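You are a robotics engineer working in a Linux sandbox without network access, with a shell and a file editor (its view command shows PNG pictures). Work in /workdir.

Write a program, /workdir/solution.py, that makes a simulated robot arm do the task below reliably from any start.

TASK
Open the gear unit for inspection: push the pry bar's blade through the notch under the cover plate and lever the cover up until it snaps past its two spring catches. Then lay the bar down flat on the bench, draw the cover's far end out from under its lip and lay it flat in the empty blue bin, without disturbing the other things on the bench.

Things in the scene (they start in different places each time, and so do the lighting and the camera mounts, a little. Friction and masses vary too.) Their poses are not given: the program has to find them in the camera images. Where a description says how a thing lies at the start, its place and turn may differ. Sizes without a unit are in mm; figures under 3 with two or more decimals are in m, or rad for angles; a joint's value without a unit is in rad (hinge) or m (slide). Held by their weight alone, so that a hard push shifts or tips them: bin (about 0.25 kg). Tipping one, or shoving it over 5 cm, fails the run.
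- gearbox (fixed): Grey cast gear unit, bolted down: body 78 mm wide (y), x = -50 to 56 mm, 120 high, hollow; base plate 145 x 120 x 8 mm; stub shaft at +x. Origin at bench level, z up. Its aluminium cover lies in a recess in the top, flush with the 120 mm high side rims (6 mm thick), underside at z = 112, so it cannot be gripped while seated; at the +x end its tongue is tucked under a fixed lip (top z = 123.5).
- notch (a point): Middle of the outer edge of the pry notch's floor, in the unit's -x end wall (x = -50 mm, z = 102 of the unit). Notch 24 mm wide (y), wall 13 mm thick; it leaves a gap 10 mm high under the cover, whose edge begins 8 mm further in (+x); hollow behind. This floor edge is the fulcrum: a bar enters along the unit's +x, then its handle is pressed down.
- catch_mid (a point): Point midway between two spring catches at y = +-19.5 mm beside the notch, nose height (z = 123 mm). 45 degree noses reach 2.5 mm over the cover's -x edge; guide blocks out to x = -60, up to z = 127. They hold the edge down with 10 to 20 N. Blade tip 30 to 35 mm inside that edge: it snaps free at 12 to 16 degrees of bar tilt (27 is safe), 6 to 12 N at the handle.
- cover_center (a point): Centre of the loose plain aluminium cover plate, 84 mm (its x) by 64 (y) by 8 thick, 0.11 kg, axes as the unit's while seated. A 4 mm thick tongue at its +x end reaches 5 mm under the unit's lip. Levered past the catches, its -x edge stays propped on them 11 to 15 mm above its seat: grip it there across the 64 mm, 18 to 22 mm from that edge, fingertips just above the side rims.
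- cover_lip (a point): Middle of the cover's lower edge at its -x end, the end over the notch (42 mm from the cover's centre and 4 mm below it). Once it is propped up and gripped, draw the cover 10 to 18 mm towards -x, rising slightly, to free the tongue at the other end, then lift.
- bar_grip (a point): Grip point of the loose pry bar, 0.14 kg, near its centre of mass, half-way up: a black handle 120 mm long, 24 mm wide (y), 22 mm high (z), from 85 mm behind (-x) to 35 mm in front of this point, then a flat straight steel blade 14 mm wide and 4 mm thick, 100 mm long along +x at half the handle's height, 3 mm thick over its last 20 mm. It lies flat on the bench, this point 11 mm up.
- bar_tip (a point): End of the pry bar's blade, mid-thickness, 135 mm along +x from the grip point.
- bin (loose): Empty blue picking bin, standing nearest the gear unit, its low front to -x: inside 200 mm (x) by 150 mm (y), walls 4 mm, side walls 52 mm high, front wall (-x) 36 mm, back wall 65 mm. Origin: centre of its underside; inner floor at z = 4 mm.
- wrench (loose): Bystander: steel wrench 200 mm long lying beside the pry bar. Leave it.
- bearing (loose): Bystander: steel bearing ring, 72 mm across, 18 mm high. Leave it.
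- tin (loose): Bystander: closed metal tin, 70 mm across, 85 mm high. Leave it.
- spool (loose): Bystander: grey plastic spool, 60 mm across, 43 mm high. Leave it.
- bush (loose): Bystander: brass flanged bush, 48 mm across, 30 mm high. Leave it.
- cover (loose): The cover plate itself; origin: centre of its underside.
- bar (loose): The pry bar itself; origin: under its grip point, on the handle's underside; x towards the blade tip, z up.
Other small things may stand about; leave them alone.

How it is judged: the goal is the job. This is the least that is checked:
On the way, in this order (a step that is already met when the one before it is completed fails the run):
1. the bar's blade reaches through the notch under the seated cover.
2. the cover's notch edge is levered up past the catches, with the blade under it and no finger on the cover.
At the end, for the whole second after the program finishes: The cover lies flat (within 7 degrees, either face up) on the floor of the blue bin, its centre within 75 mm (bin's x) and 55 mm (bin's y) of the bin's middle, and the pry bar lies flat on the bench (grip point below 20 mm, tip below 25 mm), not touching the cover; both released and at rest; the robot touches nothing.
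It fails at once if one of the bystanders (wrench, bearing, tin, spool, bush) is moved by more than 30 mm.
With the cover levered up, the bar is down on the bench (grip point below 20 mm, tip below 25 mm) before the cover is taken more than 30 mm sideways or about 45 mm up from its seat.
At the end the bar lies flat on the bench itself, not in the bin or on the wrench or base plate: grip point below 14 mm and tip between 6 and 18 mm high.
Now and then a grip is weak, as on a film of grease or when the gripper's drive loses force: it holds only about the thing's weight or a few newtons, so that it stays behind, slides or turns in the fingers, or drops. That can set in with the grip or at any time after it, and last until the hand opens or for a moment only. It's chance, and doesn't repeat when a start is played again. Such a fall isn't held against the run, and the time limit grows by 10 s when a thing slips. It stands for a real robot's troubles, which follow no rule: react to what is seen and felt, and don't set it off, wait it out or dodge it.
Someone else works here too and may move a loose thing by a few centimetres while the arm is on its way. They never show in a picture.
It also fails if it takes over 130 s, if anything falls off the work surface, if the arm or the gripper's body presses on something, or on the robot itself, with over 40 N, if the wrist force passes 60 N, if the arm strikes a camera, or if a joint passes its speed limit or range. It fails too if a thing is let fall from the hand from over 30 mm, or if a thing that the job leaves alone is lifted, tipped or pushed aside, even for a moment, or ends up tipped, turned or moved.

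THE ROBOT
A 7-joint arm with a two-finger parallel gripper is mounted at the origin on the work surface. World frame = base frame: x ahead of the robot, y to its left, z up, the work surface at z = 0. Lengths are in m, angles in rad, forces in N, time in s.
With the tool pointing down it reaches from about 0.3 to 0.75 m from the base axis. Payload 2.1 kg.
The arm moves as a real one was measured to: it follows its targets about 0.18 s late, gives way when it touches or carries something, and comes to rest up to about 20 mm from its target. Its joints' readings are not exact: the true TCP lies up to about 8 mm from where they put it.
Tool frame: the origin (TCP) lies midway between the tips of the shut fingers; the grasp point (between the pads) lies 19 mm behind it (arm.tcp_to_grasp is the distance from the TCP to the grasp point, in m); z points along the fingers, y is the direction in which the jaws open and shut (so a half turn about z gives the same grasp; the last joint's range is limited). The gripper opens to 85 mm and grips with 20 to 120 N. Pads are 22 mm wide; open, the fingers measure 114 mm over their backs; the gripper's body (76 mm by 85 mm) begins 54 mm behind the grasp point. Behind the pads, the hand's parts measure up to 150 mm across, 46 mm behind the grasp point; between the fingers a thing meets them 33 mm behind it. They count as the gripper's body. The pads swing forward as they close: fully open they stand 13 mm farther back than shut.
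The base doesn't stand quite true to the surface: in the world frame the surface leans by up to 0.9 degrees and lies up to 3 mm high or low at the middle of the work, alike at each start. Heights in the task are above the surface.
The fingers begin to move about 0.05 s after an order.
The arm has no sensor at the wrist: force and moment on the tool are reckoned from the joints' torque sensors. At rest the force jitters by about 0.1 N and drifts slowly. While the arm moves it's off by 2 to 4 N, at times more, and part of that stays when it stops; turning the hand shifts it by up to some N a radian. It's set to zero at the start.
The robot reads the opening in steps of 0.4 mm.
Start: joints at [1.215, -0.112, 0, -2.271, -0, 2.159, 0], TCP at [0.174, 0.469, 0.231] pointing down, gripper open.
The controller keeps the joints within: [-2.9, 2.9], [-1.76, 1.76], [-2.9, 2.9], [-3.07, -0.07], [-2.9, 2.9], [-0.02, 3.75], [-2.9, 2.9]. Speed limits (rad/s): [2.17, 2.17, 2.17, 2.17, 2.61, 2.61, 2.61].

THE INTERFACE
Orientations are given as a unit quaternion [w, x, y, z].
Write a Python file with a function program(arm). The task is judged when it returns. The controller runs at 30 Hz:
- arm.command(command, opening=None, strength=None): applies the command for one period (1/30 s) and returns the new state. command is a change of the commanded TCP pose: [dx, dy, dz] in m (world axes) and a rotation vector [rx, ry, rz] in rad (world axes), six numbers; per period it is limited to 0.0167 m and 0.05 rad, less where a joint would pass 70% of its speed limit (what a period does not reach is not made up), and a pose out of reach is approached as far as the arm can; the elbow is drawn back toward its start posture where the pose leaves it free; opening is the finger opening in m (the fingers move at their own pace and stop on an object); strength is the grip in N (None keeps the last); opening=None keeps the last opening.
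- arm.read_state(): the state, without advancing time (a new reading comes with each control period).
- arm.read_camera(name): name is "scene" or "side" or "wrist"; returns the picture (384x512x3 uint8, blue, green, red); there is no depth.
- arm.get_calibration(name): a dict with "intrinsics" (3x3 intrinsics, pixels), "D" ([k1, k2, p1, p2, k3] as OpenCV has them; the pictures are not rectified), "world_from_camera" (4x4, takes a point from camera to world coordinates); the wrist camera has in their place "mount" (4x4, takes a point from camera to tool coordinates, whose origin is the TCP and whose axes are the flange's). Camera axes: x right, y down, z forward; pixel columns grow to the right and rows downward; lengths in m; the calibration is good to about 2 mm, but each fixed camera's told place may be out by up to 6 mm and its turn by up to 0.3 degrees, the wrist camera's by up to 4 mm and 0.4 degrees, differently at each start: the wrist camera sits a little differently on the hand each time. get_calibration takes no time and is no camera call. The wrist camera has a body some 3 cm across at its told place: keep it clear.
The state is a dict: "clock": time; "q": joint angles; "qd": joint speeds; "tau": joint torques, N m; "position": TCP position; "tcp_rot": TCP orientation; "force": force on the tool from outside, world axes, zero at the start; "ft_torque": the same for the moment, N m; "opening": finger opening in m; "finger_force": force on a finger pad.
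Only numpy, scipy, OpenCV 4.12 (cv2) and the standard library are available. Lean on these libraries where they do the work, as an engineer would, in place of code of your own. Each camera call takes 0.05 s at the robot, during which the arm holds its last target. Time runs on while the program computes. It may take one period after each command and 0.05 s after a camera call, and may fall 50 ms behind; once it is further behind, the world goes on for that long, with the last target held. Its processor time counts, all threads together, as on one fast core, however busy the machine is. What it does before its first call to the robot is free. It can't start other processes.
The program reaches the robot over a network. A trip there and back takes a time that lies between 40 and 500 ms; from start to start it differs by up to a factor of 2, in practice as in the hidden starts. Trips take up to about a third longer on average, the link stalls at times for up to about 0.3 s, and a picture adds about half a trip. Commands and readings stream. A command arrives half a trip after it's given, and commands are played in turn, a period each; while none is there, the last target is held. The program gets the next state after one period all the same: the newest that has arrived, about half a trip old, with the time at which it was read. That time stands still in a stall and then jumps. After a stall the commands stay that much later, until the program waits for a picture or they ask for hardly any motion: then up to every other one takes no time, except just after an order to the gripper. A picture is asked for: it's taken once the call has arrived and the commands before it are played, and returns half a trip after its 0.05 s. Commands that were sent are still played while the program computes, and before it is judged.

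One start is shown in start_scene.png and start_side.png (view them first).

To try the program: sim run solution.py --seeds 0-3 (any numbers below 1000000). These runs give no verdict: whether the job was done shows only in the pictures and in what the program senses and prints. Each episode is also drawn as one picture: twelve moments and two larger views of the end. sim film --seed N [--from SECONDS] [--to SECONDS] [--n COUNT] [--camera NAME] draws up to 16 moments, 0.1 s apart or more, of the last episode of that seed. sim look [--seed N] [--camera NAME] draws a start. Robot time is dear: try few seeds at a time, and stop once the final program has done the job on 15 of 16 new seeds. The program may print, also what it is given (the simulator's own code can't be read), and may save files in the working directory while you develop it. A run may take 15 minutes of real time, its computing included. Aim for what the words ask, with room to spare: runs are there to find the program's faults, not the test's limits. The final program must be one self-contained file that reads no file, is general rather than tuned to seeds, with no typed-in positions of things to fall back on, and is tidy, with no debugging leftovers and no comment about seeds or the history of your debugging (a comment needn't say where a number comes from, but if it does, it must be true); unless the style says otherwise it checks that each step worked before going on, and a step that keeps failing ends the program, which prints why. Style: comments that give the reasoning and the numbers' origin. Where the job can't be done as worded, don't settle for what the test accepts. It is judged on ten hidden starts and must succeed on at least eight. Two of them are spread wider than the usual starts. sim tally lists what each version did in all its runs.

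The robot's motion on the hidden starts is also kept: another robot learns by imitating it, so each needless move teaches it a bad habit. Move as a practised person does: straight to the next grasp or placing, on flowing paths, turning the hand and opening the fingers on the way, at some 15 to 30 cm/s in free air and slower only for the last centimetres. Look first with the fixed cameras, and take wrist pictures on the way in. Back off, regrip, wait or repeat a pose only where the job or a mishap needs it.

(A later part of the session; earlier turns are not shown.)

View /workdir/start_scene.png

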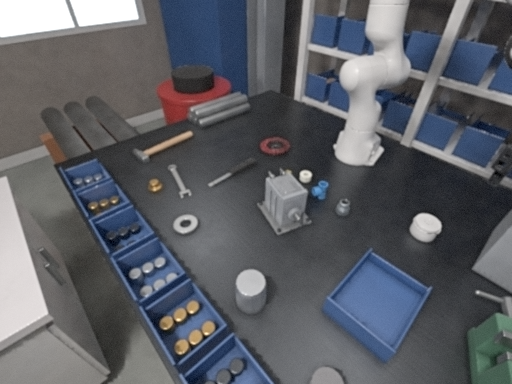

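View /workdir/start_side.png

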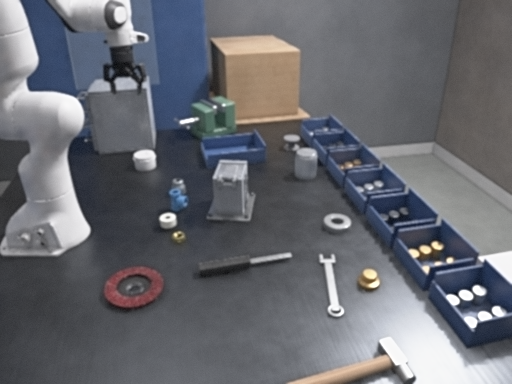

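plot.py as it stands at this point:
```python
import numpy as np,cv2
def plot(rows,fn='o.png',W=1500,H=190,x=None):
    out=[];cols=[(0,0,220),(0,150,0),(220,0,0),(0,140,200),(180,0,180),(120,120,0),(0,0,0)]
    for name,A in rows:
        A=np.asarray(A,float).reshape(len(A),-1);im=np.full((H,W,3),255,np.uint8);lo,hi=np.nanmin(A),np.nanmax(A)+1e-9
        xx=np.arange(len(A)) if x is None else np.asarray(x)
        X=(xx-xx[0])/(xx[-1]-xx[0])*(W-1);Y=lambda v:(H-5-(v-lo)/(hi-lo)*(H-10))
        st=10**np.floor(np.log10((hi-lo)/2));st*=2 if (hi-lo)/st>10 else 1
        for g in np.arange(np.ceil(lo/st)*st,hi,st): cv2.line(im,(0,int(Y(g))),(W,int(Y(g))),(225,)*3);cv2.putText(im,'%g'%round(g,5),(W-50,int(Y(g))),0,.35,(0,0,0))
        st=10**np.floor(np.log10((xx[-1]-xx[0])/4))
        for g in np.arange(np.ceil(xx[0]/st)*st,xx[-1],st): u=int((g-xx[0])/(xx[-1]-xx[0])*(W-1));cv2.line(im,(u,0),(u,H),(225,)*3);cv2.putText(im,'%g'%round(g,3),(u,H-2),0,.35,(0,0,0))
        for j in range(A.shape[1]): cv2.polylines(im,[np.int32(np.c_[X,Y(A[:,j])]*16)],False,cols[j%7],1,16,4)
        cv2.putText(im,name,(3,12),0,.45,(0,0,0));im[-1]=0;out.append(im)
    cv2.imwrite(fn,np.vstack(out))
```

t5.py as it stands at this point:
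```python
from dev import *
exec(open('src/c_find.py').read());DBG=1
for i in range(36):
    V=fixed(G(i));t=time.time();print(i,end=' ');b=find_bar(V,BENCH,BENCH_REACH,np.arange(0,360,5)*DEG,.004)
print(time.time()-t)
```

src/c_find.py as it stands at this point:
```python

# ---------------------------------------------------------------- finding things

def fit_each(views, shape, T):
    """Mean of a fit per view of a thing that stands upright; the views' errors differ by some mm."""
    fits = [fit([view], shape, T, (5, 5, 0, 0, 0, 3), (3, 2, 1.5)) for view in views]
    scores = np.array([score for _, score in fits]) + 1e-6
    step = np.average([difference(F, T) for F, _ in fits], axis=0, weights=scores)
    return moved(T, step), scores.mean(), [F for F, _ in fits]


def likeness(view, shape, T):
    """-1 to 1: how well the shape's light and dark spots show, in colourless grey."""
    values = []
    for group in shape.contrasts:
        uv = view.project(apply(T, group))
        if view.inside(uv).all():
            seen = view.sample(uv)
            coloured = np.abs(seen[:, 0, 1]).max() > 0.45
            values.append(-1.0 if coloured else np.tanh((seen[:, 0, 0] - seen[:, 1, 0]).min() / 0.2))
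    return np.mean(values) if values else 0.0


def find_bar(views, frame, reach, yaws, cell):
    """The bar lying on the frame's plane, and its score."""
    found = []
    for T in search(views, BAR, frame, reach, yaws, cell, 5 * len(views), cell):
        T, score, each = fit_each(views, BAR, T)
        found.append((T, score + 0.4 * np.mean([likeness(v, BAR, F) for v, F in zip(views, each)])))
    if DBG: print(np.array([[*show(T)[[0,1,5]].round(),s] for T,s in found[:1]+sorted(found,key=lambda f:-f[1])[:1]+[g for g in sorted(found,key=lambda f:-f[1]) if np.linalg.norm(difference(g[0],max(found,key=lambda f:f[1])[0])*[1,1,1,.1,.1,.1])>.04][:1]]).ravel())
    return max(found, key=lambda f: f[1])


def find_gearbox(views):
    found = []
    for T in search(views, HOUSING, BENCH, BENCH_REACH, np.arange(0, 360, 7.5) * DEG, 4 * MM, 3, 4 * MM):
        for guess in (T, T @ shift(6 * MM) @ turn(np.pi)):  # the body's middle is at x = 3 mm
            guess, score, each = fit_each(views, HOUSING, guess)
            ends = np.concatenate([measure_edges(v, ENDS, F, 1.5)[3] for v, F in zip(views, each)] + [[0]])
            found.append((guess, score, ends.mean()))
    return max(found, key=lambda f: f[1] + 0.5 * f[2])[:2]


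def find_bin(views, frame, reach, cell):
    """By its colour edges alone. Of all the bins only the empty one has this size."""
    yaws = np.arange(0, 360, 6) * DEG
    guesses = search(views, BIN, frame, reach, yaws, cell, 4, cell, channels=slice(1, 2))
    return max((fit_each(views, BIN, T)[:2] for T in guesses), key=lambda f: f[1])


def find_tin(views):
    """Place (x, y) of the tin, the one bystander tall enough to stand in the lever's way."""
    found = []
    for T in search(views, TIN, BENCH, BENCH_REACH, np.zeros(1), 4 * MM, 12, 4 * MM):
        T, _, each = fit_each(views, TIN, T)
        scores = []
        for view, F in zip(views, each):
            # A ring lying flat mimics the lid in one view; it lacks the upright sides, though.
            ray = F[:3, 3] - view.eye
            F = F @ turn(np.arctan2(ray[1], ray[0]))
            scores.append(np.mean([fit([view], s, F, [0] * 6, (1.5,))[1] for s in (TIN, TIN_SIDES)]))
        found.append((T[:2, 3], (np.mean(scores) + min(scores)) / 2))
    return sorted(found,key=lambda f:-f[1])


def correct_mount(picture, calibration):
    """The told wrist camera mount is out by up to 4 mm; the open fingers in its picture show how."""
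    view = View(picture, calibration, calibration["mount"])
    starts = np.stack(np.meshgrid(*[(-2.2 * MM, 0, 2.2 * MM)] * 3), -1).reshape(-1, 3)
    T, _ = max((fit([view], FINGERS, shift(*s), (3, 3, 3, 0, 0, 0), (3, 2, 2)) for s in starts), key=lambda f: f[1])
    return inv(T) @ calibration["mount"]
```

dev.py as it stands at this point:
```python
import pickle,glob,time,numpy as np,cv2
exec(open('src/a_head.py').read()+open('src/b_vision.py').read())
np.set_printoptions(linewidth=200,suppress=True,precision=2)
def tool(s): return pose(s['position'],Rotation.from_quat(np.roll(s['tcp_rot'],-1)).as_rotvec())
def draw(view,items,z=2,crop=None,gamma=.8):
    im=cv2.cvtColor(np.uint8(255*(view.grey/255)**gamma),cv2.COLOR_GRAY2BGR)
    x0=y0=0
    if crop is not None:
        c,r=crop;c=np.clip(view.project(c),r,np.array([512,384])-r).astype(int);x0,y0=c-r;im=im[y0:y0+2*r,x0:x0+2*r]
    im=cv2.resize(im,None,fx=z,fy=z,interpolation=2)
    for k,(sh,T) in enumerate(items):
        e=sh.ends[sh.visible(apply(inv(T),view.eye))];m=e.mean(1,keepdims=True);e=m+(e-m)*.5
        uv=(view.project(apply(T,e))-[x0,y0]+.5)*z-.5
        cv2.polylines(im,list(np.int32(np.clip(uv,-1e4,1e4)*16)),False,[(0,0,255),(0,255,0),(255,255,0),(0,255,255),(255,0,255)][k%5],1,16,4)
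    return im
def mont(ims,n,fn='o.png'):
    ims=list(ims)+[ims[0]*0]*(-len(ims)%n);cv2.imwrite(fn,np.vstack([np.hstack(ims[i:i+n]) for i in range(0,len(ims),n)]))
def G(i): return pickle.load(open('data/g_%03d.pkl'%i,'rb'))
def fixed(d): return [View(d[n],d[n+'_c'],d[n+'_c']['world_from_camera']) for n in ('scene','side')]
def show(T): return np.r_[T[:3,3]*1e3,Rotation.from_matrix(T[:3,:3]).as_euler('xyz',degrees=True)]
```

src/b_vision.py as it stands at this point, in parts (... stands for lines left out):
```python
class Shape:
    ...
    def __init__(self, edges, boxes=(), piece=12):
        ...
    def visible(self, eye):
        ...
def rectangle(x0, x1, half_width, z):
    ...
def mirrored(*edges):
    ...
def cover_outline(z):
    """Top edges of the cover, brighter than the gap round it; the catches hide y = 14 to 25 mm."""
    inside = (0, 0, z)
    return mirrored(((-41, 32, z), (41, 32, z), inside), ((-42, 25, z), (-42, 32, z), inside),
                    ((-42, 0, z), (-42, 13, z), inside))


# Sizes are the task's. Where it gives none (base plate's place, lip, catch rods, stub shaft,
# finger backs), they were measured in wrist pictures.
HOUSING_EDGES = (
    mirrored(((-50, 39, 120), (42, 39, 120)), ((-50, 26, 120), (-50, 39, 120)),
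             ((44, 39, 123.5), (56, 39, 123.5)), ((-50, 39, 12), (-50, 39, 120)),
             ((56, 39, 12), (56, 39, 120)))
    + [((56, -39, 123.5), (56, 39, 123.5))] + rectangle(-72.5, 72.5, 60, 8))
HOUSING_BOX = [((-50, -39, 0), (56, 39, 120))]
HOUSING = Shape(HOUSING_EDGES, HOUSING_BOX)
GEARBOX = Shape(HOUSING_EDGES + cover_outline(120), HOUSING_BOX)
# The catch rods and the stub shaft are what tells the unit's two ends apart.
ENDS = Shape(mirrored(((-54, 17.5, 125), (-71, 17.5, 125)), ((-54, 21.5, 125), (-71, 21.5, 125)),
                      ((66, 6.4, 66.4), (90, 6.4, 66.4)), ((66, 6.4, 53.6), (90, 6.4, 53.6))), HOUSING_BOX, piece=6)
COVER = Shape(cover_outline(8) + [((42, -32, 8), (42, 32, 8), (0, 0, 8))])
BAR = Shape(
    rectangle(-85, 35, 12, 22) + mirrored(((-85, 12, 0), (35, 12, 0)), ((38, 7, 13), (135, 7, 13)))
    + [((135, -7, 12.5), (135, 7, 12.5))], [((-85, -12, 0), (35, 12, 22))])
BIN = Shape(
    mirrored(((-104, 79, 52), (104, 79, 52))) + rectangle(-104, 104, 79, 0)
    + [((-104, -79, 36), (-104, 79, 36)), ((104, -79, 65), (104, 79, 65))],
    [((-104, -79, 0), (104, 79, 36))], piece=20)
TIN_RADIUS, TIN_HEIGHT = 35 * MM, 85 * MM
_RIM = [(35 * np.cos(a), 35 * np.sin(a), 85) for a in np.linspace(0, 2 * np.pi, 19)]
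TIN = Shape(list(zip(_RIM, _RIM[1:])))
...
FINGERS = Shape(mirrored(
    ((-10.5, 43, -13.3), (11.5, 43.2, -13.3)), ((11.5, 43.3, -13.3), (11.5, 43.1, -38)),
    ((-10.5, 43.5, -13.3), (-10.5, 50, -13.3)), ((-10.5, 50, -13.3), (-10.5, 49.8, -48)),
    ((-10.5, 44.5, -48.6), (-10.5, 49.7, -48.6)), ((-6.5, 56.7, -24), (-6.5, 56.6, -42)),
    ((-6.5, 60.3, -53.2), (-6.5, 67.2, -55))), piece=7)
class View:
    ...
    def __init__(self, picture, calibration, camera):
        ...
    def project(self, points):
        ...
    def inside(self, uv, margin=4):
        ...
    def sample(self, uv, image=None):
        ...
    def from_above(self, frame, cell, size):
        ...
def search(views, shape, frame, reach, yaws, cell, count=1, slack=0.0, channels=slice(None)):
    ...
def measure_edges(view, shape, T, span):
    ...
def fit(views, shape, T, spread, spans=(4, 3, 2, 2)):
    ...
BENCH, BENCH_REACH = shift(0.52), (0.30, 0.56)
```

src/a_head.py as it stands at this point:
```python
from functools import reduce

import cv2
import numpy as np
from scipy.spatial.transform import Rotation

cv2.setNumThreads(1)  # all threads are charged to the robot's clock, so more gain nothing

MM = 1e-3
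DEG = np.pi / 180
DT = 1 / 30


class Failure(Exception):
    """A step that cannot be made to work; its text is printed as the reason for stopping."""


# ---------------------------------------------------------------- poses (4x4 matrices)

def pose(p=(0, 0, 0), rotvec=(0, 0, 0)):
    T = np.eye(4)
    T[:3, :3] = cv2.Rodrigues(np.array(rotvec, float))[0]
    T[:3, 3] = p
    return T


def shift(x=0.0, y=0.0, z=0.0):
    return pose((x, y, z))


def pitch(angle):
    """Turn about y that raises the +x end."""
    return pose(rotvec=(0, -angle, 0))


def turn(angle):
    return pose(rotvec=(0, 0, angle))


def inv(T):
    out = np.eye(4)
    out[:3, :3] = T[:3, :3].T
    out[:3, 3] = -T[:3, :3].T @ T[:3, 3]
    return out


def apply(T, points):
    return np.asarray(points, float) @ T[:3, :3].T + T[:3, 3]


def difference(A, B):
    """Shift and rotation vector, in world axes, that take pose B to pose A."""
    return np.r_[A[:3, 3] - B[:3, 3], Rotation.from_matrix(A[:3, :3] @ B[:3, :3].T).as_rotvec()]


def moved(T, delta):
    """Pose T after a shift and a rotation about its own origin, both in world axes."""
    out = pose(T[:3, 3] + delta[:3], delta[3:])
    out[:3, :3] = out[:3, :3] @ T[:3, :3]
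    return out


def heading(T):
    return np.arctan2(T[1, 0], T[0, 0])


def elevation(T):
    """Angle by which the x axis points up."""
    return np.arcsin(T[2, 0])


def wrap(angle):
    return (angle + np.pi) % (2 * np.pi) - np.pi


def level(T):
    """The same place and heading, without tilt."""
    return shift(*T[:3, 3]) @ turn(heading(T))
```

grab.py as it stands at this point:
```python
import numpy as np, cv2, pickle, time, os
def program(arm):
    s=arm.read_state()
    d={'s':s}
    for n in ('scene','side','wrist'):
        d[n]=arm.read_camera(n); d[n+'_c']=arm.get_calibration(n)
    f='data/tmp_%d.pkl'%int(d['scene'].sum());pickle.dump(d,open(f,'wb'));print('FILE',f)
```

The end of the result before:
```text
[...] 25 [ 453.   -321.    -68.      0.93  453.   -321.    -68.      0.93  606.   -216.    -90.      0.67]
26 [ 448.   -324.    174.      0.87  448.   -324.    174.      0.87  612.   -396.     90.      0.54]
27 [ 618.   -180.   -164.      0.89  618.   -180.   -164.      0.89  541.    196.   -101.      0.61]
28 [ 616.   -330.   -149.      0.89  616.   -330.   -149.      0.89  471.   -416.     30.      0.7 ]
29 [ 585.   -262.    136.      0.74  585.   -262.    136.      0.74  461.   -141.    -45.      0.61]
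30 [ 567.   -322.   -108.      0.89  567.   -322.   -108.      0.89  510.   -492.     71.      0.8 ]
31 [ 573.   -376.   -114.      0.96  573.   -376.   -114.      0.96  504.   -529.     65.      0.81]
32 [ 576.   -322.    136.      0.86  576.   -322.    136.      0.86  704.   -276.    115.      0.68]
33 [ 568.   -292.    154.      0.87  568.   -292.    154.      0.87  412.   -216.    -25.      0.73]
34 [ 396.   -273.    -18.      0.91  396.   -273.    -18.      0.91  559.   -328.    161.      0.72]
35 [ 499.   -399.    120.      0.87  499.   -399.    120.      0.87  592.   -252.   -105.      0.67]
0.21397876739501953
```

```bash
cd /workdir; python3 - <<'E'
s=open('src/c_find.py').read()
a=s.index('def find_bar');b=s.index('    if DBG')
s=s[:a]+'''def handle_warmth(view, T):
    """-1 to 1: the handle is a browner black than the bench on both sides of it."""
    strips = [[(x, y, 14) for x in np.linspace(-75, 25, 15)] for y in (0, -32, 32)]
    blue = np.median(view.sample(view.project(apply(T, np.array(strips) * MM)))[..., 1], axis=1)
    return np.tanh((blue[1:].min() - blue[0]) / 0.08)


def bar_score(view, T):
    return fit([view], BAR, T, [0] * 6, (1.5,))[1] + 0.4 * likeness(view, BAR, T) + 0.2 * handle_warmth(view, T)


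def find_bar(views, frame, reach, yaws, cell):
    """The bar lying on the frame's plane, and its score."""
    found = []
    for rough in search(views, BAR, frame, reach, yaws, cell, 3 * len(views), cell):
        # The blade alone does not tell on which side of it (at x = 85 mm) the handle is.
        for guess in (rough, rough @ shift(170 * MM) @ turn(np.pi)):
            each = []
            for view in views:
                T = search([view], BAR, guess, (14 * MM, 12 * MM), np.arange(-4.5, 5, 1.5) * DEG, cell / 2)[0]
                each.append(fit([view], BAR, T, (3, 3, 0, 0, 0, 2), (2, 1.5))[0])
            T = moved(each[0], difference(each[-1], each[0]) / 2)
            found.append((T, np.mean([bar_score(*pair) for pair in zip(views, each)])))
'''+s[b:]
open('src/c_find.py','w').write(s)
E
python3 t5.py
```

```text
0 [ 490.   -296.    -53.      1.03  492.   -301.    -52.      1.03  592.   -437.    125.      0.66]
1 [ 428.   -186.    -33.      0.99  428.   -186.    -33.      0.99  578.   -281.    147.      0.69]
2 [ 631.   -215.     65.      1.14  631.   -215.     65.      1.14  628.     90.   -107.      0.71]
3 [ 543.   -284.   -161.      1.08  546.   -283.   -161.      1.09  381.   -340.     20.      0.75]
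4 [ 384.   -332.    -24.      0.96  385.   -334.    -22.      0.98  541.   -404.    155.      0.64]
5 [ 556.   -229.    107.      1.14  556.   -229.    107.      1.14  508.    -59.    -77.      0.7 ]
6 [ 512.   -248.     79.      1.06  511.   -250.     78.      1.07  548.    -83.   -102.      0.72]
7 [ 459.   -195.    -49.      1.05  459.   -198.    -48.      1.09  571.   -328.    130.      0.72]
8 [ 368.   -314.      4.      1.02  369.   -314.      4.      1.02  532.   -308.   -179.      0.71]
9 [ 527.   -258.    130.      1.06  526.   -258.    131.      1.07  410.   -132.    -45.      0.69]
10 [ 398.   -203.    -35.      0.95  402.   -205.    -35.      0.96  538.   -302.    144.      0.73]
11 [ 536.   -257.     50.      1.04  536.   -257.     50.      1.04  650.   -128.   -132.      0.71]
12 [ 691.   -148.   -180.      1.04  691.   -148.   -180.      1.04  518.   -148.     -0.      0.7 ]
13 [ 529.   -272.    176.      0.9   529.   -272.    176.      0.9   563.     80.     78.      0.74]
14 [ 517.   -325.    144.      1.03  517.   -325.    144.      1.03  382.   -218.    -40.      0.71]
15 [ 439.   -358.   -174.      1.04  441.   -357.   -173.      1.04  268.   -376.      5.      0.71]
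16 [ 478.   -207.     68.      1.07  478.   -207.     68.      1.07  540.    -45.   -110.      0.74]
17 [ 511.   -236.   -157.      1.1   511.   -237.   -157.      1.1   351.   -298.     20.      0.64]
18 [ 404.   -288.    -95.      1.07  404.   -288.    -95.      1.07  388.   -460.     84.      0.72]
19 [ 501.   -305.     96.      1.02  500.   -307.     95.      1.02  484.   -129.    -85.      0.74]
20 [ 532.   -339.    143.      0.87  532.   -339.    143.      0.87  447.   -247.   -110.      0.67]
21 [ 626.   -298.     64.      1.08  626.   -298.     64.      1.08  698.   -145.   -115.      0.8 ]
22 [ 567.   -274.    104.      1.03  567.   -276.    104.      1.05  528.   -113.    -77.      0.73]
23 [ 616.   -187.    175.      1.01  614.   -187.    175.      1.02  444.   -172.     -5.      0.69]
24 [ 659.   -211.    169.      1.    659.   -211.    169.      1.    522.     70.     86.      0.76]
25 [ 454.   -321.    -68.      1.04  452.   -321.    -66.      1.06  508.   -454.    114.      0.7 ]
26 [ 450.   -324.    175.      1.04  450.   -324.    175.      1.04  280.   -307.     -5.      0.71]
27 [ 622.   -182.   -164.      1.04  622.   -182.   -164.      1.04  459.   -226.     15.      0.7 ]
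28 [ 620.   -328.   -149.      0.99  620.   -328.   -149.      0.99  763.    122.   -114.      0.7 ]
29 [ 585.   -260.    136.      0.83  585.   -260.    136.      0.83  459.   -140.    -45.      0.62]
30 [ 567.   -318.   -107.      1.02  566.   -320.   -107.      1.03  518.   -476.     72.      0.74]
31 [ 573.   -375.   -114.      1.11  573.   -375.   -114.      1.11  503.   -530.     65.      0.76]
32 [ 575.   -321.    136.      0.98  575.   -321.    136.      0.98  679.   -264.     97.      0.65]
33 [ 567.   -293.    153.      0.95  567.   -293.    152.      0.96  413.   -218.    -25.      0.71]
34 [ 395.   -272.    -19.      0.97  398.   -274.    -17.      1.    554.   -323.    163.      0.73]
35 [ 498.   -402.    119.      1.01  498.   -402.    119.      1.01  419.   -253.    -63.      0.66]
0.33890342712402344
```

```bash
cd /workdir; python3 - <<'E'
s=open('src/c_find.py').read()
import re
s=re.sub(r"    if DBG.*\n","",s)
s=s.replace("return sorted(found,key=lambda f:-f[1])","return max(found, key=lambda f: f[1])[0]")
s+='''
def best_fit(view, shape, guesses, spread, spans=(3, 2, 1.5)):
    return max((fit([view], shape, T, spread, spans) for T in guesses), key=lambda f: f[1])


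def nearer_and_farther(view, T, centre):
    """A pose slid along the line of sight: the told height may be out by about a centimetre."""
    ray = apply(T, centre) - view.eye
    return [shift(*(ray / np.linalg.norm(ray) * d * MM)) @ T for d in (-9, -4.5, 0, 4.5, 9)]


def see_bar(view, expected):
    """The bar on the bench from close by; it may have been moved since it was last seen."""
    T, score = find_bar([view], expected, (0.07, 0.07), np.arange(-40, 41, 4) * DEG, 3 * MM)
    return best_fit(view, BAR, nearer_and_farther(view, T, (0.03, 0, 0)), (3, 3, 4, 0, 0.3, 2))[0], score


def see_held_bar(view, expected):
    """The bar between the pads, where it can only slide and turn about the jaws' axis."""
    T, score = fit([view], BLADE, expected, (3, 1.5, 2, 0, 0.8, 1), (5, 3, 2, 1.5))
    score += 0.4 * likeness(view, BLADE, T)
    guesses = [expected @ shift(x * MM, 0, 11 * MM) @ pitch(a * DEG) @ shift(z=-11 * MM)
               for x in range(-24, 25, 6) for a in (-24, -16, -8, 0, 8, 16, 24)]
    if score < 0.8:
        for guess in guesses:
            F, s = fit([view], BLADE, guess, (4, 1.5, 3, 0, 4, 1), (5, 3, 1.5))
            s += 0.4 * likeness(view, BLADE, F) - 0.06  # a slip must explain the picture clearly better
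            if s > score:
                T, score = F, s
    return T, score


def see_housing(view, shape, expected, reach):
    T = search([view], shape, expected, (reach, reach), np.arange(-6, 6.1, 1.5) * DEG, 1.5 * MM)[0]
    return best_fit(view, shape, nearer_and_farther(view, T, (-0.03, 0, 0.12)), (3, 3, 4, 0.7, 0.7, 2))


def cover_on(gearbox, rise):
    """Pose of the cover with its notch edge raised, hinging on its far end."""
    return gearbox @ shift(42 * MM, 0, 112 * MM) @ pitch(-np.arcsin(rise / (84 * MM))) @ shift(-42 * MM)


def see_cover(view, gearbox, slides=(0,)):
    """The cover on the unit, at any rise and drawn out by any of `slides` (mm)."""
    guesses = [cover_on(gearbox, r * MM) @ shift(-s * MM) for r in range(0, 25, 3) for s in slides]
    return best_fit(view, COVER, guesses, (1.5, 1, 0.7, 0.5, 1, 1))


def rise_of(cover, gearbox):
    """Height of the cover's notch edge above its seat."""
    return apply(inv(gearbox) @ cover, (-42 * MM, 0, 0))[2] - 112 * MM


def see_bin(view, expected):
    T = search([view], BIN, expected, (0.07, 0.07), np.arange(-20, 21, 2.5) * DEG, 3 * MM, channels=slice(1, 2))[0]
    return fit([view], BIN, T, (5, 5, 4, 0, 0, 3), (5, 4, 3, 2))


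class Clutter:
    """Distance from any place on the bench to the nearest outline in either fixed view."""

    CELL = 4 * MM

    def __init__(self, views, bar):
        self.corner = BENCH[:2, 3] - BENCH_REACH
        size = tuple(int(2 * r / self.CELL) for r in BENCH_REACH)
        taken = np.ones(size[::-1], bool)
        taken[1:-1, 1:-1] = False
        for view in views:
            top = cv2.GaussianBlur(view.from_above(shift(*self.corner, 5 * MM), self.CELL, size), (0, 0), 0.8)
            slope = np.sqrt(sum(cv2.Sobel(top, -1, *d, scale=1 / 8) ** 2 for d in ((1, 0), (0, 1))).sum(2))
            outline = np.uint8(slope > 0.045)  # glare and the bench's grain stay below this
            # The bar will be gone from where it lies: wipe its image, with its shadow.
            box = apply(bar, [(x * MM, y * MM, z * MM) for x in (-93, 141) for y in (-20, 20) for z in (0, 22)])
            flat = view.eye + (box - view.eye) * (view.eye[2] - 5 * MM) / (view.eye[2] - box[:, 2:])
            cv2.fillConvexPoly(outline, cv2.convexHull(np.int32((flat[:, :2] - self.corner) / self.CELL + 0.5)), 0)
            taken |= outline > 0
        self.distance = cv2.distanceTransform(np.uint8(~taken), cv2.DIST_L2, 5) * self.CELL

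    def room(self, xy):
        cells = np.clip(np.rint((xy - self.corner) / self.CELL).astype(int), 0, np.array(self.distance.shape[::-1]) - 1)
        return self.distance[cells[..., 1], cells[..., 0]]

'''
open('src/c_find.py','w').write(s)
s=open('src/b_vision.py').read()
a=s.index('BAR = Shape(');b=s.index('BIN = Shape')
s=s[:a]+'''# The bar's few cross edges alone fix its place lengthwise, so they are cut into more pieces.
BLADE_EDGES = mirrored(((38, 7, 13), (135, 7, 13)), ((135, 0, 12.5), (135, 3, 12.5)), ((135, 3, 12.5), (135, 6, 12.5)),
                       ((35, 0, 22), (35, 5, 22)), ((35, 5, 22), (35, 10, 22)))
HANDLE_BOX = [((-85, -12, 0), (35, 12, 22))]
# The handle can match the bench, but the blade is a bright strip that ends at both ends.
BLADE_CONTRASTS = (
    [[((x, 0, 13), (x, y, 13)) for y in (-18, 18)] for x in (55, 85, 115)]
    + [[((46, 0, 13), (x, y, 13)) for x, y in ((22, 0), (15, -9), (15, 9), (0, 0))],
       [((70, 0, 13), (x, 0, 13)) for x in (-20, -45, -70)],
       [((125, 0, 13), (x, y, 13)) for x, y in ((148, 0), (146, -14), (146, 14))]])
BAR = Shape(BLADE_EDGES + mirrored(((-85, 12, 22), (35, 12, 22)), ((-85, 12, 0), (35, 12, 0)),
                                   ((-85, 0, 22), (-85, 5, 22)), ((-85, 5, 22), (-85, 10, 22))),
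            HANDLE_BOX, contrasts=BLADE_CONTRASTS)
BLADE = Shape(BLADE_EDGES, HANDLE_BOX, contrasts=[[((x, 0, 13), (27, 0, 22))] for x in (46, 80, 110)])
'''+s[b:]
open('src/b_vision.py','w').write(s)
s=open('src/a_head.py').read().replace('from scipy.sp','from scipy.interpolate import BSpline\nfrom scipy.sp')
s=s.replace('''# ---------------------------------------------------------------- poses''','''class Slipped(Exception):
    """The thing in the hand has left it, or has shifted so that the grip must be renewed."""


# ---------------------------------------------------------------- poses''');open('src/a_head.py','w').write(s)
E
cat > src/d_robot.py <<'E'

# ---------------------------------------------------------------- the arm

# All planning is for the "hand" frame: at the TCP, z up the fingers and x towards the wrist
# camera, so that a level hand points down. It is the tool frame turned half round y.
FLIP = pitch(np.pi)
START_JOINTS = np.array([1.215, -0.112, 0, -2.271, 0, 2.159, 0])
LAST_JOINT_LIMIT = 2.9
# Franka Panda geometry (modified DH: a, d, sin alpha); it reproduces the reported TCP exactly.
LINKS = [(0, 0.333, 0), (0, 0, -1), (0, 0.316, 1), (0.0825, 0, 1), (-0.0825, 0.384, -1), (0, 0, 1), (0.088, 0, 1)]
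FLANGE, HAND_LENGTH = 0.107, 0.1734


def kinematics(q):
    """Hand pose, and the Jacobians of the TCP and of the flange."""
    T, axes, origins = np.eye(4), np.empty((7, 3)), np.empty((7, 3))
    for j, ((a, d, sa), c, s) in enumerate(zip(LINKS, np.cos(q), np.sin(q))):
        ca = 1 - abs(sa)
        T = T @ [[c, -s, 0, a], [s * ca, c * ca, -sa, -d * sa], [s * sa, c * sa, ca, d * ca], [0, 0, 0, 1]]
        axes[j], origins[j] = T[:3, 2], T[:3, 3]
    flange = T[:3, 3] + FLANGE * T[:3, 2]
    T[:3, 3] = flange + HAND_LENGTH * T[:3, 2]
    return T @ FLIP, *(np.c_[np.cross(axes, p - origins), axes].T for p in (T[:3, 3], flange))


class Servo:
    """A model of how the arm follows its commands, used to choose them.

    The arm hangs on soft springs and its joints stick, which leaves it up to 8 mm and 2 degrees
    short. The numbers below were fitted to 29 recorded rest poses and predict them to 0.5 mm.
    Steering the model instead of the arm cancels the friction without the network's delay."""

    JOINT_SPRINGS = np.array([40, 30, 50, 25, 35, 25, 10.0])  # N m/rad
    FLANGE_SPRINGS = np.repeat([419.0, 16.0], 3)  # N/m, N m/rad
    FRICTION = np.array([0.58, 0.96, 0.69, 0.98, 0.88, 0.58, 0.53])  # N m
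    BIAS = np.array([0.57, 2.03, 0.29, -1.18, -0.05, 0, 0])  # N m
    ELBOW_PULL = np.array([0, 1, 1, 1, 1, 1, 0]) * 0.02  # per period, towards the start posture
    # Just inside the controller's limits per period, beyond which it would drop motion.
    JOINT_STEP = np.repeat([2.17, 2.61], (4, 3)) * 0.66 * DT
    SHIFT_STEP, TURN_STEP = 0.016, 0.048

    def __init__(self, q):
        self.target = START_JOINTS.copy()
        self.q = q.copy()

    def settle(self, springs, torque):
        """Joint motion until friction holds each joint again (Gauss-Seidel)."""
        motion, torque = np.zeros(7), torque.copy()
        for _ in range(8):
            for j in range(7):
                free = torque[j] + springs[j, j] * motion[j]
                new = (free - min(max(free, -self.FRICTION[j]), self.FRICTION[j])) / springs[j, j]
                torque -= springs[j] * (new - motion[j])
                motion[j] = new
        return motion

    def command(self, goal, force):
        """The command that brings the hand to `goal` while `force` from outside acts on the TCP."""
        commanded, J, J_flange = kinematics(self.target)
        hand, J_hand, _ = kinematics(self.q)
        springs = np.diag(self.JOINT_SPRINGS) + J_flange.T @ (self.FLANGE_SPRINGS[:, None] * J_flange)
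        load = self.BIAS + J_hand[:3].T @ force
        wanted = difference(goal, hand)
        free = np.ones(7)
        delta = wanted
        for _ in range(2):
            inverse = (J * free).T @ np.linalg.inv((J * free) @ J.T + 1e-6 * np.eye(6))
            drift = (np.diag(free) - inverse @ (J * free)) @ (self.ELBOW_PULL * (START_JOINTS - self.target))
            if abs(self.target[6] + (inverse @ delta + drift)[6]) < LAST_JOINT_LIMIT:
                break
            free[6] = 0  # at the last joint's stop the controller swings the elbow instead
        for attempt in range(5):
            delta = delta / max(1, np.linalg.norm(delta[:3]) / self.SHIFT_STEP, np.linalg.norm(delta[3:]) / self.TURN_STEP,
                                np.max(np.abs(inverse @ delta) / np.maximum(self.JOINT_STEP - np.abs(drift), 0.02)))
            step = inverse @ delta + drift
            motion = self.settle(springs, springs @ (self.target + step - self.q) + load)
            miss = wanted - J_hand @ motion
            if attempt == 4 or np.linalg.norm(miss * [1, 1, 1, 0.15, 0.15, 0.15]) < 0.15 * MM:
                break
            delta = delta + miss
        self.target += step
        self.target[6] = np.clip(self.target[6], -LAST_JOINT_LIMIT, LAST_JOINT_LIMIT)
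        self.q += motion
        return difference(kinematics(self.target)[0], commanded)

    def correct(self, q):
        """Take over the joint angles of an arm that rests free of contact."""
        self.target += q - self.q
        self.q = q.copy()


FAST, NEAR, FINE = 0.28, 0.10, 0.05  # m/s: in free air, near things, at contact
TURN_RADIUS = 0.21  # m: a turn counts as the arc at this radius, so FAST allows 1.3 rad/s
ACCELERATION = 0.55  # m/s^2


def trajectory(start, waypoints):
    """One pose per period along a smooth path, from rest to rest.

    A waypoint is (pose or bare position, top speed near it). The path is a quadratic B-spline:
    it leaves and arrives along the outer legs and rounds the corners between them."""
    points = [np.r_[start[:3, 3], Rotation.from_matrix(start[:3, :3]).as_euler("xyz")]]
    speeds = [waypoints[0][1]]
    last = points[0]
    for where, speed in waypoints:
        if np.shape(where) == (4, 4):
            point = np.r_[where[:3, 3], Rotation.from_matrix(where[:3, :3]).as_euler("xyz")]
            point[5] = last[5] + wrap(point[5] - last[5])
            if abs(point[5] - last[5]) > 45 * DEG:
                # Turn the way that the last joint can: it cannot pass the heading that points
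                # straight away from the base.
                before = wrap(last[5] - np.arctan2(last[1], last[0]))
                raise NotImplementedError
            last = point
        else:
            point = np.r_[where, [np.nan] * 3]
        points.append(point)
        speeds.append(speed)

E
python3 - <<'E'
s=open('src/d_robot.py').read()
s=s[:s.index('def trajectory')]+'''def coordinates(T):
    return np.r_[T[:3, 3], Rotation.from_matrix(T[:3, :3]).as_euler("xyz")]


def trajectory(start, last_joint, waypoints):
    """One pose per period along a smooth path, from rest to rest.

    A waypoint is (pose or bare position, top speed near it). The path is a quadratic B-spline:
    it leaves and arrives along the outer legs and rounds the corners between them."""
    points = [coordinates(start)]
    # With the hand down, the last joint stands at about: bearing from the base - heading + pi.
    bearing = np.arctan2(start[1, 3], start[0, 3])
    points[0][5] += 2 * np.pi * np.round((bearing - points[0][5] + np.pi - last_joint) / (2 * np.pi))
    yaw = points[0][5]
    for where, _ in waypoints:
        if np.shape(where) == (3,):
            points.append(np.r_[where, [np.nan] * 3])
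            continue
        point = coordinates(where)
        bearing = np.arctan2(point[1], point[0])
        nearest = yaw + wrap(point[5] - yaw)
        # Turn the short way, unless that leads well past the last joint's stop.
        past_stop = abs(bearing - nearest + np.pi) > np.pi + (15 * DEG if abs(nearest - yaw) < 45 * DEG else 0)
        yaw = point[5] = bearing + np.pi - wrap(bearing - nearest + np.pi) if past_stop else nearest
        points.append(point)
    points = np.array(points)
    along = np.r_[0, np.cumsum(np.linalg.norm(np.diff(points[:, :3], axis=0), axis=1) + 1e-6)]
    known = ~np.isnan(points[:, 3])
    for k in (3, 4, 5):
        points[:, k] = np.interp(along, along[known], points[known, k])
    degree = min(2, len(points) - 1)
    knots = np.r_[[0] * degree, np.linspace(0, 1, len(points) - degree + 1), [1] * degree]
    speeds = [waypoints[0][1]] + [speed for _, speed in waypoints]
    curve = BSpline(knots, np.c_[points, speeds], degree)(np.linspace(0, 1, 300))
    path, limit = curve[:, :6], curve[:, 6]

    steps = np.diff(path, axis=0)
    ds = np.maximum(np.linalg.norm(steps[:, :3], axis=1), TURN_RADIUS * np.linalg.norm(steps[:, 3:], axis=1)) + 1e-9
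    bend = np.linalg.norm(np.diff(steps[:, :3] / ds[:, None], axis=0), axis=1) / ds[1:] + 1e-9
    speed = np.r_[0, np.minimum(limit[1:-1], np.sqrt(1.5 * ACCELERATION / bend)), 0]
    for i in range(1, len(speed)):
        speed[i] = min(speed[i], np.sqrt(speed[i - 1] ** 2 + 2 * ACCELERATION * ds[i - 1]))
    for i in reversed(range(len(ds))):
        speed[i] = min(speed[i], np.sqrt(speed[i + 1] ** 2 + 2 * ACCELERATION * ds[i]))
    times = np.r_[0, np.cumsum(2 * ds / (speed[1:] + speed[:-1]))]
    ticks = np.arange(-4, times[-1] / DT + 5) * DT
    # A running mean over five periods takes the jerk out.
    rows = np.column_stack([np.convolve(np.interp(ticks, times, x), np.ones(5) / 5, "valid") for x in path.T])
    poses = np.tile(np.eye(4), (len(rows), 1, 1))
    poses[:, :3, :3] = Rotation.from_euler("xyz", rows[:, 3:]).as_matrix()
    poses[:, :3, 3] = rows[:, :3]
    return poses[1:]


class Robot:
    LEAD = 0.09  # s: commands run this far ahead of the path, against the joints' damping
    CRASH = 25.0  # N: ends any move, well short of the 40 N allowed

    def __init__(self, arm):
        self.arm = arm
        self.state = arm.read_state()
        self.servo = Servo(self.state["q"])
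        self.aim = self.hand()
        self.calibration = {name: arm.get_calibration(name) for name in ("scene", "side", "wrist")}
        self.mount = self.calibration["wrist"]["mount"]
        self.held = None  # width and weight of what is in the hand
        self.order = (None, None)

    def hand(self):
        return kinematics(self.state["q"])[0]

    def step(self, goal, press=0.0):
        weight = self.held[1] if self.held else 0.0
        self.state = self.arm.command(self.servo.command(goal, np.array([0, 0, press - weight])), *self.order)
        self.order = (None, None)

    def dwell(self, periods, press=0.0):
        for _ in range(periods):
            self.step(self.aim, press)

    def move(self, *waypoints, guard=CRASH, direction=None, press=lambda hand: 0.0):
        """Follow a path; False if the force (along `direction`, if given) changed by `guard` on the way.

        `press` gives the force in N with which to bear down at each pose."""
        before = self.state["force"]
        for goal in trajectory(self.aim, self.servo.q[6], waypoints):
            lead = difference(goal, self.aim) * self.LEAD / DT
            self.aim = goal
            self.step(moved(goal, lead), press(goal))
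            force = self.state["force"] - before
            felt = np.linalg.norm(force) if direction is None else force @ direction
            if felt > guard or np.linalg.norm(force) > self.CRASH:
                self.halt()
                return False
            if self.held and self.state["opening"] < self.held[0] - 6 * MM:
                self.held = None
                self.brake(lead / self.LEAD * DT)
                raise Slipped("it left the fingers")
        return True

    def brake(self, velocity):
        for share in (0.8, 0.6, 0.4, 0.2):
            self.aim = moved(self.aim, share * velocity)
            self.step(self.aim)

    def halt(self):
        """Take the push off after a touch: commands are well ahead of what has been felt."""
        self.aim = self.hand()
        self.dwell(6)

    def open(self, opening):
        """Order an opening; it is sent with the next command."""
        self.held = None
        self.order = (opening, None)

    def release(self, opening):
        """Open, and wait until the pads are clear of the thing."""
        clear = min(self.state["opening"] + 3 * MM, opening - 2 * MM)
        self.open(opening)
        for _ in range(45):
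            self.dwell(1)
            if self.state["opening"] > clear:
                return
        raise Failure("the fingers do not open")

    def grip(self, width, weight, strength):
        """Close; True if the fingers come to bear on something of this width."""
        self.order = (0.0, strength)
        for _ in range(60):
            self.dwell(1)
            opening = self.state["opening"]
            if opening < width - 6 * MM:
                return False
            if opening < width + 3 * MM and self.state["finger_force"] > 0.3 * strength:
                break
        if abs(opening - width) < 4 * MM:
            self.held = (width, weight)
        return self.held is not None

    def picture(self, name):
        picture = self.arm.read_camera(name)
        self.state = self.arm.read_state()
        return picture

    def fixed_views(self):
        return [View(self.picture(name), self.calibration[name], self.calibration[name]["world_from_camera"])
                for name in ("scene", "side")]

    def look(self, touching=False):
        """A wrist view. The arm is given a moment to catch up, so that its joints tell the camera's pose."""
        self.dwell(4)
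        picture = self.picture("wrist")
        if not touching:
            self.servo.correct(self.state["q"])
            self.aim = self.hand()
        return View(picture, self.calibration["wrist"], self.hand() @ FLIP @ self.mount)

'''
open('src/d_robot.py','w').write(s)
E
cat > src/e_job.py <<'E'

# ---------------------------------------------------------------- planning

BAR_WIDTH, BAR_WEIGHT = 24 * MM, 1.4
COVER_WIDTH, COVER_WEIGHT = 64 * MM, 1.1
BAR_OPENING = 46 * MM  # 11 mm to spare each side, yet clear of a wrench lying alongside
COVER_OPENING = 78 * MM
CLEAR_HEIGHT = 0.19  # m: a carried bar or the fingertips pass over the unit's 127 mm
BLADE_DEPTH = 42 * MM  # tip to fulcrum: 34 mm inside the cover's edge
# At this depth 21 degrees raise the edge by 13 mm, and from 11 mm on the catches close under it.
LEVER_TILT = 21 * DEG
PROPPED = 10 * MM  # the least rise that counts, allowing 1 mm for the camera


def above(T, height):
    return shift(z=height) @ T


def hand_on_bar(along, lean):
    """The hand in the bar's frame. The camera is on the blade's side, and leaning the hand back
    lets it see the tip and the notch together. The pads' lower corners stay 4 mm off the bench."""
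    return shift(along, 0, 4 * MM + 11 * MM * abs(np.sin(lean))) @ pitch(lean)


def bar_at_notch(gearbox, skew, depth, height=0.0, tilt=0.0):
    """The bar with its tip `depth` past the fulcrum and its blade `height` above it.

    A skewed bar turns about a point 4 mm inside the notch, and `depth` is its leading corner's."""
    length = (depth - 4 * MM) / np.cos(skew) - 7 * MM * abs(np.tan(skew))
    return (gearbox @ shift(-50 * MM, 0, 102 * MM) @ pitch(tilt) @ shift(4 * MM) @ turn(skew)
            @ shift(length - 135 * MM, 0, height - 9 * MM))


def overreach(hand):
    """How far a pose asks the wrist beyond 0.69 m from the shoulder (a straight arm is 0.72 m)."""
    wrist = apply(hand, (0, 0, FLANGE + HAND_LENGTH)) - (0, 0, LINKS[0][1])
    along = wrist @ hand[:3, 2]
    return max(0.0, np.hypot(along, np.sqrt(wrist @ wrist - along ** 2) - LINKS[6][0]) - 0.69)


def box_points(x, y, z):
    """Points every 8 mm or so through a box given by its ranges in mm."""
    axes = [np.linspace(a, b, int((b - a) / 8) + 2) for a, b in (x, y, z)]
    return np.stack(np.meshgrid(*axes), -1).reshape(-1, 3) * MM


HANDLE_POINTS = box_points((-85, 35), (-12, 12), (0, 0))
# Pads, finger links and body of the hand when it is shut on the bar.
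HAND_POINTS = np.vstack([box_points((-11, 11), (-27, 27), (0, 36)), box_points((-19, 19), (-42, 42), (38, 38)),
                         box_points((-19, 19), (-65, 65), (62, 62)), box_points((-38, 38), (-43, 43), (73, 73))])


def gap_to_tin(points, tin):
    sideways = np.linalg.norm(points[:, :2] - tin, axis=1) - TIN_RADIUS
    return np.maximum(sideways, points[:, 2] - TIN_HEIGHT).min()


def plan_lever(gearbox, tin, bar):
    """Where to hold the bar and at what skew to enter the notch, so that the pressed-down handle
    and the hand miss the tin and the arm can reach. Returns (along, lean, skew, gap to the tin)."""
    options = []
    # A 14 mm blade passes the 24 mm notch and its guide blocks at up to about 22 degrees.
    for skew in np.array([0, 5, -5, 10, -10, 14, -14, 18, -18, 21, -21]) * DEG:
        pressed = bar_at_notch(gearbox, skew, BLADE_DEPTH, tilt=LEVER_TILT + 2 * DEG)
        handle_gap = gap_to_tin(apply(pressed, HANDLE_POINTS), tin)
        for along in np.array([12, -25, -60]) * MM:
            for lean in np.array([18, 10, 2]) * DEG:
                grasp = hand_on_bar(along, lean)
                gap = min(handle_gap, gap_to_tin(apply(pressed @ grasp, HAND_POINTS), tin))
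                stretch = overreach(pressed @ grasp) + overreach(bar @ grasp)
                cost = (abs(skew) / DEG + (12 - along / MM) / 6 + (18 - lean / DEG) / 2
                        + 4 * max(0, 10 - gap / MM) + 3 * stretch / MM)
                options.append((cost, along, lean, skew, gap))
                if cost < 1e-6:
                    return options[-1][1:]
    return min(options)[1:]


def plan_bar_place(clutter, gearbox, tin, grasp, leaving, fallback):
    """The clear place on the bench that is the least travel and turning from where the bar leaves the notch."""
    grid = leaving[:2, 3] + np.stack(np.meshgrid(*[np.arange(-0.3, 0.301, 0.015)] * 2), -1).reshape(-1, 2)
    spine = np.arange(-85, 136, 20) * MM
    best, least = fallback, np.inf
    for swing in np.arange(-90, 91, 15) * DEG:
        R = turn(heading(leaving) + swing)
        fingers = grid + grasp[0, 3] * R[:2, 0]
        line = grid[:, None] + spine[:, None] * R[:2, 0]
        radius = np.linalg.norm(fingers, axis=1)
        # 25 mm to spare round the bar and the fingers, more where the wide hand is beside tall things.
        clear = ((clutter.room(line).min(1) > 37 * MM) & (clutter.room(fingers) > 62 * MM)
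                 & (np.linalg.norm(fingers - tin, axis=1) > 0.14) & (radius > 0.36) & (radius < 0.68)
                 & (np.linalg.norm(line - gearbox[:2, 3], axis=2).min(1) > 0.115))
        cost = np.where(clear, np.linalg.norm(grid - leaving[:2, 3], axis=1) + 0.15 * abs(swing), np.inf)
        if cost.min() < least:
            best, least = shift(*grid[cost.argmin()], fallback[2, 3]) @ R, cost.min()
    return best


# ---------------------------------------------------------------- the job

class Job:
    def __init__(self, robot):
        self.robot = robot
        views = robot.fixed_views()
        robot.mount = correct_mount(robot.picture("wrist"), robot.calibration["wrist"])
        self.gearbox, gearbox_score = find_gearbox(views)
        self.bar, bar_score = find_bar(views, BENCH, BENCH_REACH, np.arange(0, 360, 5) * DEG, 4 * MM)
        self.bin, bin_score = find_bin(views, BENCH, BENCH_REACH, 7 * MM)
        self.tin = find_tin(views)
        self.clutter = Clutter(views, self.bar)
        self.along, self.lean, self.skew, gap = plan_lever(self.gearbox, self.tin, self.bar)
        print("plan", self.along, self.lean / DEG, self.skew / DEG, gap)

    def travel(self, goal, *first):
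        """To `goal` over everything on the bench, bowing outwards where the straight way is near the base."""
        robot = self.robot
        a = (first[-1][0] if first else robot.aim)[:3, 3]
        b = goal[:3, 3]
        vias = []
        if np.linalg.norm((b - a)[:2]) > 0.08:
            if a[2] < CLEAR_HEIGHT - 0.03:
                vias.append((*a[:2], CLEAR_HEIGHT + 0.01))
            middle = (a + b)[:2] / 2
            if np.linalg.norm(middle) < 0.36:
                vias.append((*(middle * 0.42 / np.linalg.norm(middle)), CLEAR_HEIGHT + 0.02))
            if b[2] < CLEAR_HEIGHT - 0.06:
                vias.append((*b[:2], CLEAR_HEIGHT))
        if not robot.move(*first, *[(via, FAST) for via in vias], (goal, FAST)):
            raise Failure("the arm ran into something on its way")

    def pick_bar(self):
        robot = self.robot
        grasp = hand_on_bar(self.along, self.lean)
        robot.open(BAR_OPENING)
        self.travel(above(self.bar @ grasp, 0.07))
        self.bar, score = see_bar(robot.look(), self.bar)
        target = self.bar @ grasp
        robot.move((above(target, 0.035), 0.15), (above(target, 0.012), NEAR), (target, FINE), guard=9, direction=np.array([0, 0, 1]))
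        print("grip", robot.grip(BAR_WIDTH, BAR_WEIGHT, 110))
        x, _, z, _, tilt, _ = coordinates(inv(self.bar) @ robot.hand())
        self.grasp = shift(x, 0, z) @ pitch(-tilt)

    def pry(self):
        robot = self.robot

        def hand(depth, height=0.0, tilt=0.0):
            return bar_at_notch(self.gearbox, self.skew, depth, height, tilt) @ self.grasp

        self.travel(hand(2 * MM + (12 * MM - self.along), 50 * MM), (above(robot.aim, 0.04), FAST))
        view = robot.look()
        bar, score = see_held_bar(view, robot.hand() @ inv(self.grasp))
        self.grasp = inv(bar) @ robot.hand()
        self.gearbox, score = see_housing(view, GEARBOX, self.gearbox, 25 * MM)
        ok = robot.move((hand(-6 * MM, 35 * MM), NEAR), (hand(-6 * MM, 11 * MM), NEAR), (hand(5 * MM, 2 * MM), FINE), (hand(18 * MM, 1.5 * MM), FINE),
                        (hand(BLADE_DEPTH, 1.5 * MM), NEAR), guard=10, direction=-self.gearbox[:3, 0])
        print("inserted", ok)

        def press(goal):
            tilt = elevation(inv(self.gearbox) @ goal @ inv(self.grasp)) / DEG
            return np.interp(tilt, (3, 10, 14, 20), (0, 7, 7, 1.5))

        robot.move(*[(hand(BLADE_DEPTH, 0, LEVER_TILT * k / 3), 0.065) for k in (1, 2, 3)], press=press)
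        view = robot.look(touching=True)
        gearbox, score = see_housing(view, HOUSING, self.gearbox, 8 * MM)
        cover, score = see_cover(view, gearbox)
        see_held_bar(view, robot.hand() @ inv(self.grasp))
        print("rise", rise_of(cover, gearbox))
        leaving = bar_at_notch(self.gearbox, self.skew, -40 * MM, 4 * MM, 5 * DEG)
        place = plan_bar_place(self.clutter, self.gearbox, self.tin, self.grasp, leaving, self.bar)
        target = place @ self.grasp
        robot.move((hand(25 * MM, 1.5 * MM, 13 * DEG), NEAR), (hand(-5 * MM, 3 * MM, 6 * DEG), NEAR), (leaving @ self.grasp, FAST),
                   (above(target, 0.09), FAST), (above(target, 0.02), 0.15), (above(target, -2 * MM), FINE))
        robot.release(BAR_OPENING)
        view = robot.look(touching=True)
        self.bar, score = see_bar(view, place)

    def take_cover(self):
        robot = self.robot

        def hand_on(cover):
            return level(cover @ shift(-22 * MM))

        cover = cover_on(self.gearbox, 12 * MM)
        self.travel(above(hand_on(cover), 0.05), (above(robot.aim, 0.04), FAST))
        robot.open(COVER_OPENING)
        view = robot.look()
        self.gearbox, score = see_housing(view, HOUSING, self.gearbox, 15 * MM)
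        cover, score = see_cover(view, self.gearbox)
        print("rise", rise_of(cover, self.gearbox))
        target = self.gearbox @ shift(-21 * MM, 0, (121.5 - 6) * MM)
        robot.move((above(target, 0.025), NEAR), (above(target, 0.01), NEAR), (target, FINE), guard=9, direction=np.array([0, 0, 1]))
        print("grip", robot.grip(COVER_WIDTH, COVER_WEIGHT, 80))
        grasp = inv(cover) @ robot.hand()
        raised = cover_on(self.gearbox, rise_of(cover, self.gearbox) + 4 * MM)
        drawn = raised @ shift(-16 * MM)
        place = self.bin @ shift(0, 0, 4 * MM) @ turn(np.pi / 2 * np.round(wrap(heading(cover) - heading(self.bin)) / (np.pi / 2)))
        self.travel(above(place @ grasp, 0.13), (raised @ shift(-3 * MM) @ grasp, FINE), (raised @ shift(-12 * MM) @ grasp, FINE), (above(drawn, 2 * MM) @ grasp, FINE),
                    (above(drawn, 0.05) @ grasp, FAST))
        view = robot.look()
        bin_, score = see_bin(view, self.bin)
        place = bin_ @ inv(self.bin) @ place
        target = place @ grasp
        robot.move((above(target, 0.07), FAST), (above(target, 0.02), 0.15), (above(target, -1 * MM), FINE), guard=9, direction=np.array([0, 0, 1]))
        robot.release(COVER_OPENING)
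        robot.move((above(target, 0.09), FAST))
        view = robot.look()


def program(arm):
    job = Job(Robot(arm))
    job.pick_bar()
    job.pry()
    job.take_cover()
E
cat > src/z_harness.py <<'E'

# ---- development harness (not part of the solution)
import pickle as _pk, time as _t, traceback as _tb
_program = program
_REC = {'steps': [], 'see': [], 'pics': []}
def _show(T): return np.round(np.r_[T[:3,3]*1e3,Rotation.from_matrix(T[:3,:3]).as_euler('xyz',degrees=True)],1).tolist()
_now=[None]
def _wrap(name, shape):
    f=globals()[name]
    def g(view,*a,**k):
        t=_t.process_time();r=f(view,*a,**k)
        v=view[-1] if isinstance(view,list) else view
        if isinstance(view,list) and len(view)==1: return r
        _REC['see'].append((name,shape,v.grey.astype('u1'),v.K,v.camera,r[0],r[1],a,len(_REC['pics'])-1))
        exp=[x for x in a if np.shape(x)==(4,4)]
        print('%5.1f'%_now[0].state['clock'],name,_show(r[0]),'rel',_show(inv(exp[0])@r[0]) if exp and name[0]=='s' else '','s=%.2f'%r[1],'%dms'%((_t.process_time()-t)*1e3));return r
    globals()[name]=g
for _n,_s in (('see_bar','BAR'),('see_held_bar','BLADE'),('see_housing','HOUSING'),('see_cover','COVER'),('see_bin','BIN'),('find_bar','BAR'),('see_loose_cover','PLATE'),('see_held_cover','COVER'),('see_bar_in_notch','BAR'),('find_cover','PLATE')):
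    if _n in globals(): _wrap(_n,_s)
_step=Robot.step
def _st(self,goal,press=0.0):
    _step(self,goal,press);_REC['steps'].append((self.aim,self.state,self.servo.q.copy(),press,self.servo.target.copy()))
Robot.step=_st
_pic=Robot.picture
def _p(self,name):
    a=self.state;im=_pic(self,name);_REC['pics'].append((name,im,a,self.state,self.calibration[name],self.mount))
    if name=='wrist' and _REC['steps']: print('      look: off aim',np.round(difference(self.hand(),self.aim)*[1e3,1e3,1e3,57,57,57],1).tolist(),'qd %.3f'%np.abs(self.state['qd']).max(),'F',np.round(self.state['force'],1).tolist(),'q7 %.2f q4 %.2f'%(self.state['q'][6],self.state['q'][3]),'op %.1f'%(self.state['opening']*1e3))
    return im
Robot.picture=_p
_init=Robot.__init__
def _i(self,arm): _init(self,arm);_now[0]=self
Robot.__init__=_i
def program(arm):
    try: _program(arm)
    except Exception: print(_tb.format_exc())
    f='data/tmp_%d.pkl'%int(_REC['pics'][0][1].sum());_pk.dump(_REC,open(f,'wb'));print('FILE',f)
E
cat > run.sh <<'E'
#!/bin/bash
cd /workdir; cat src/[a-e]_*.py > solution.py; cat solution.py src/z_harness.py $2 > devrun.py
sim run devrun.py --seeds $1 > last.txt; awk '/^seed [0-9]+:/{s=$2+0} /FILE/{printf "mv %s data/r_%d.pkl\n",$2,s}' last.txt | sh; grep -v FILE last.txt
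E
chmod +x run.sh
cat > vr.py <<'E'
from dev import *
import sys
ims=[]
for seed in sys.argv[1:]:
    R=pickle.load(open('data/r_%s.pkl'%seed,'rb'))
    for k,p in enumerate(R['pics']):
        if k<3: continue
        S=[s for s in R['see'] if s[8]==k];v=View(p[1],p[4],S[0][4] if S else np.eye(4))
        im=draw(v,[(globals()[s[1]],s[5]) for s in S],1.25);cv2.putText(im,'%s t=%.1f'%(seed,p[3]['clock']),(5,20),0,.6,(0,255,255));ims.append(im)
mont(ims,3)
E
cat > pl.py <<'E'
from dev import *
from plot import plot
import sys
exec(open('src/d_robot.py').read())
R=pickle.load(open('data/r_%s.pkl'%sys.argv[1],'rb'));S=R['steps']
if len(sys.argv)>2: S=[s for s in S if float(sys.argv[2])<s[1]['clock']<float(sys.argv[3])]
t=[s[1]['clock'] for s in S];A=np.array([coordinates(s[0]) for s in S]);M=np.array([coordinates(kinematics(s[1]['q'])[0]) for s in S]);C=np.array([coordinates(kinematics(s[4])[0]) for s in S])
plot([('xyz'[i]+' aim/meas/cmd',np.c_[A[:,i],M[:,i],C[:,i]]*1e3) for i in range(3)]+[('pitch',np.c_[A[:,4],M[:,4],C[:,4]]/DEG),('force',[s[1]['force'] for s in S]),('opening,ff',[[s[1]['opening']*1e3,s[1]['finger_force']] for s in S]),('speed',[np.linalg.norm((kinematics(s[1]['q'])[1]@s[1]['qd'])[:3]) for s in S])],'o2.png',x=t)
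E
./run.sh 2; python3 vr.py 2; python3 pl.py 2
```

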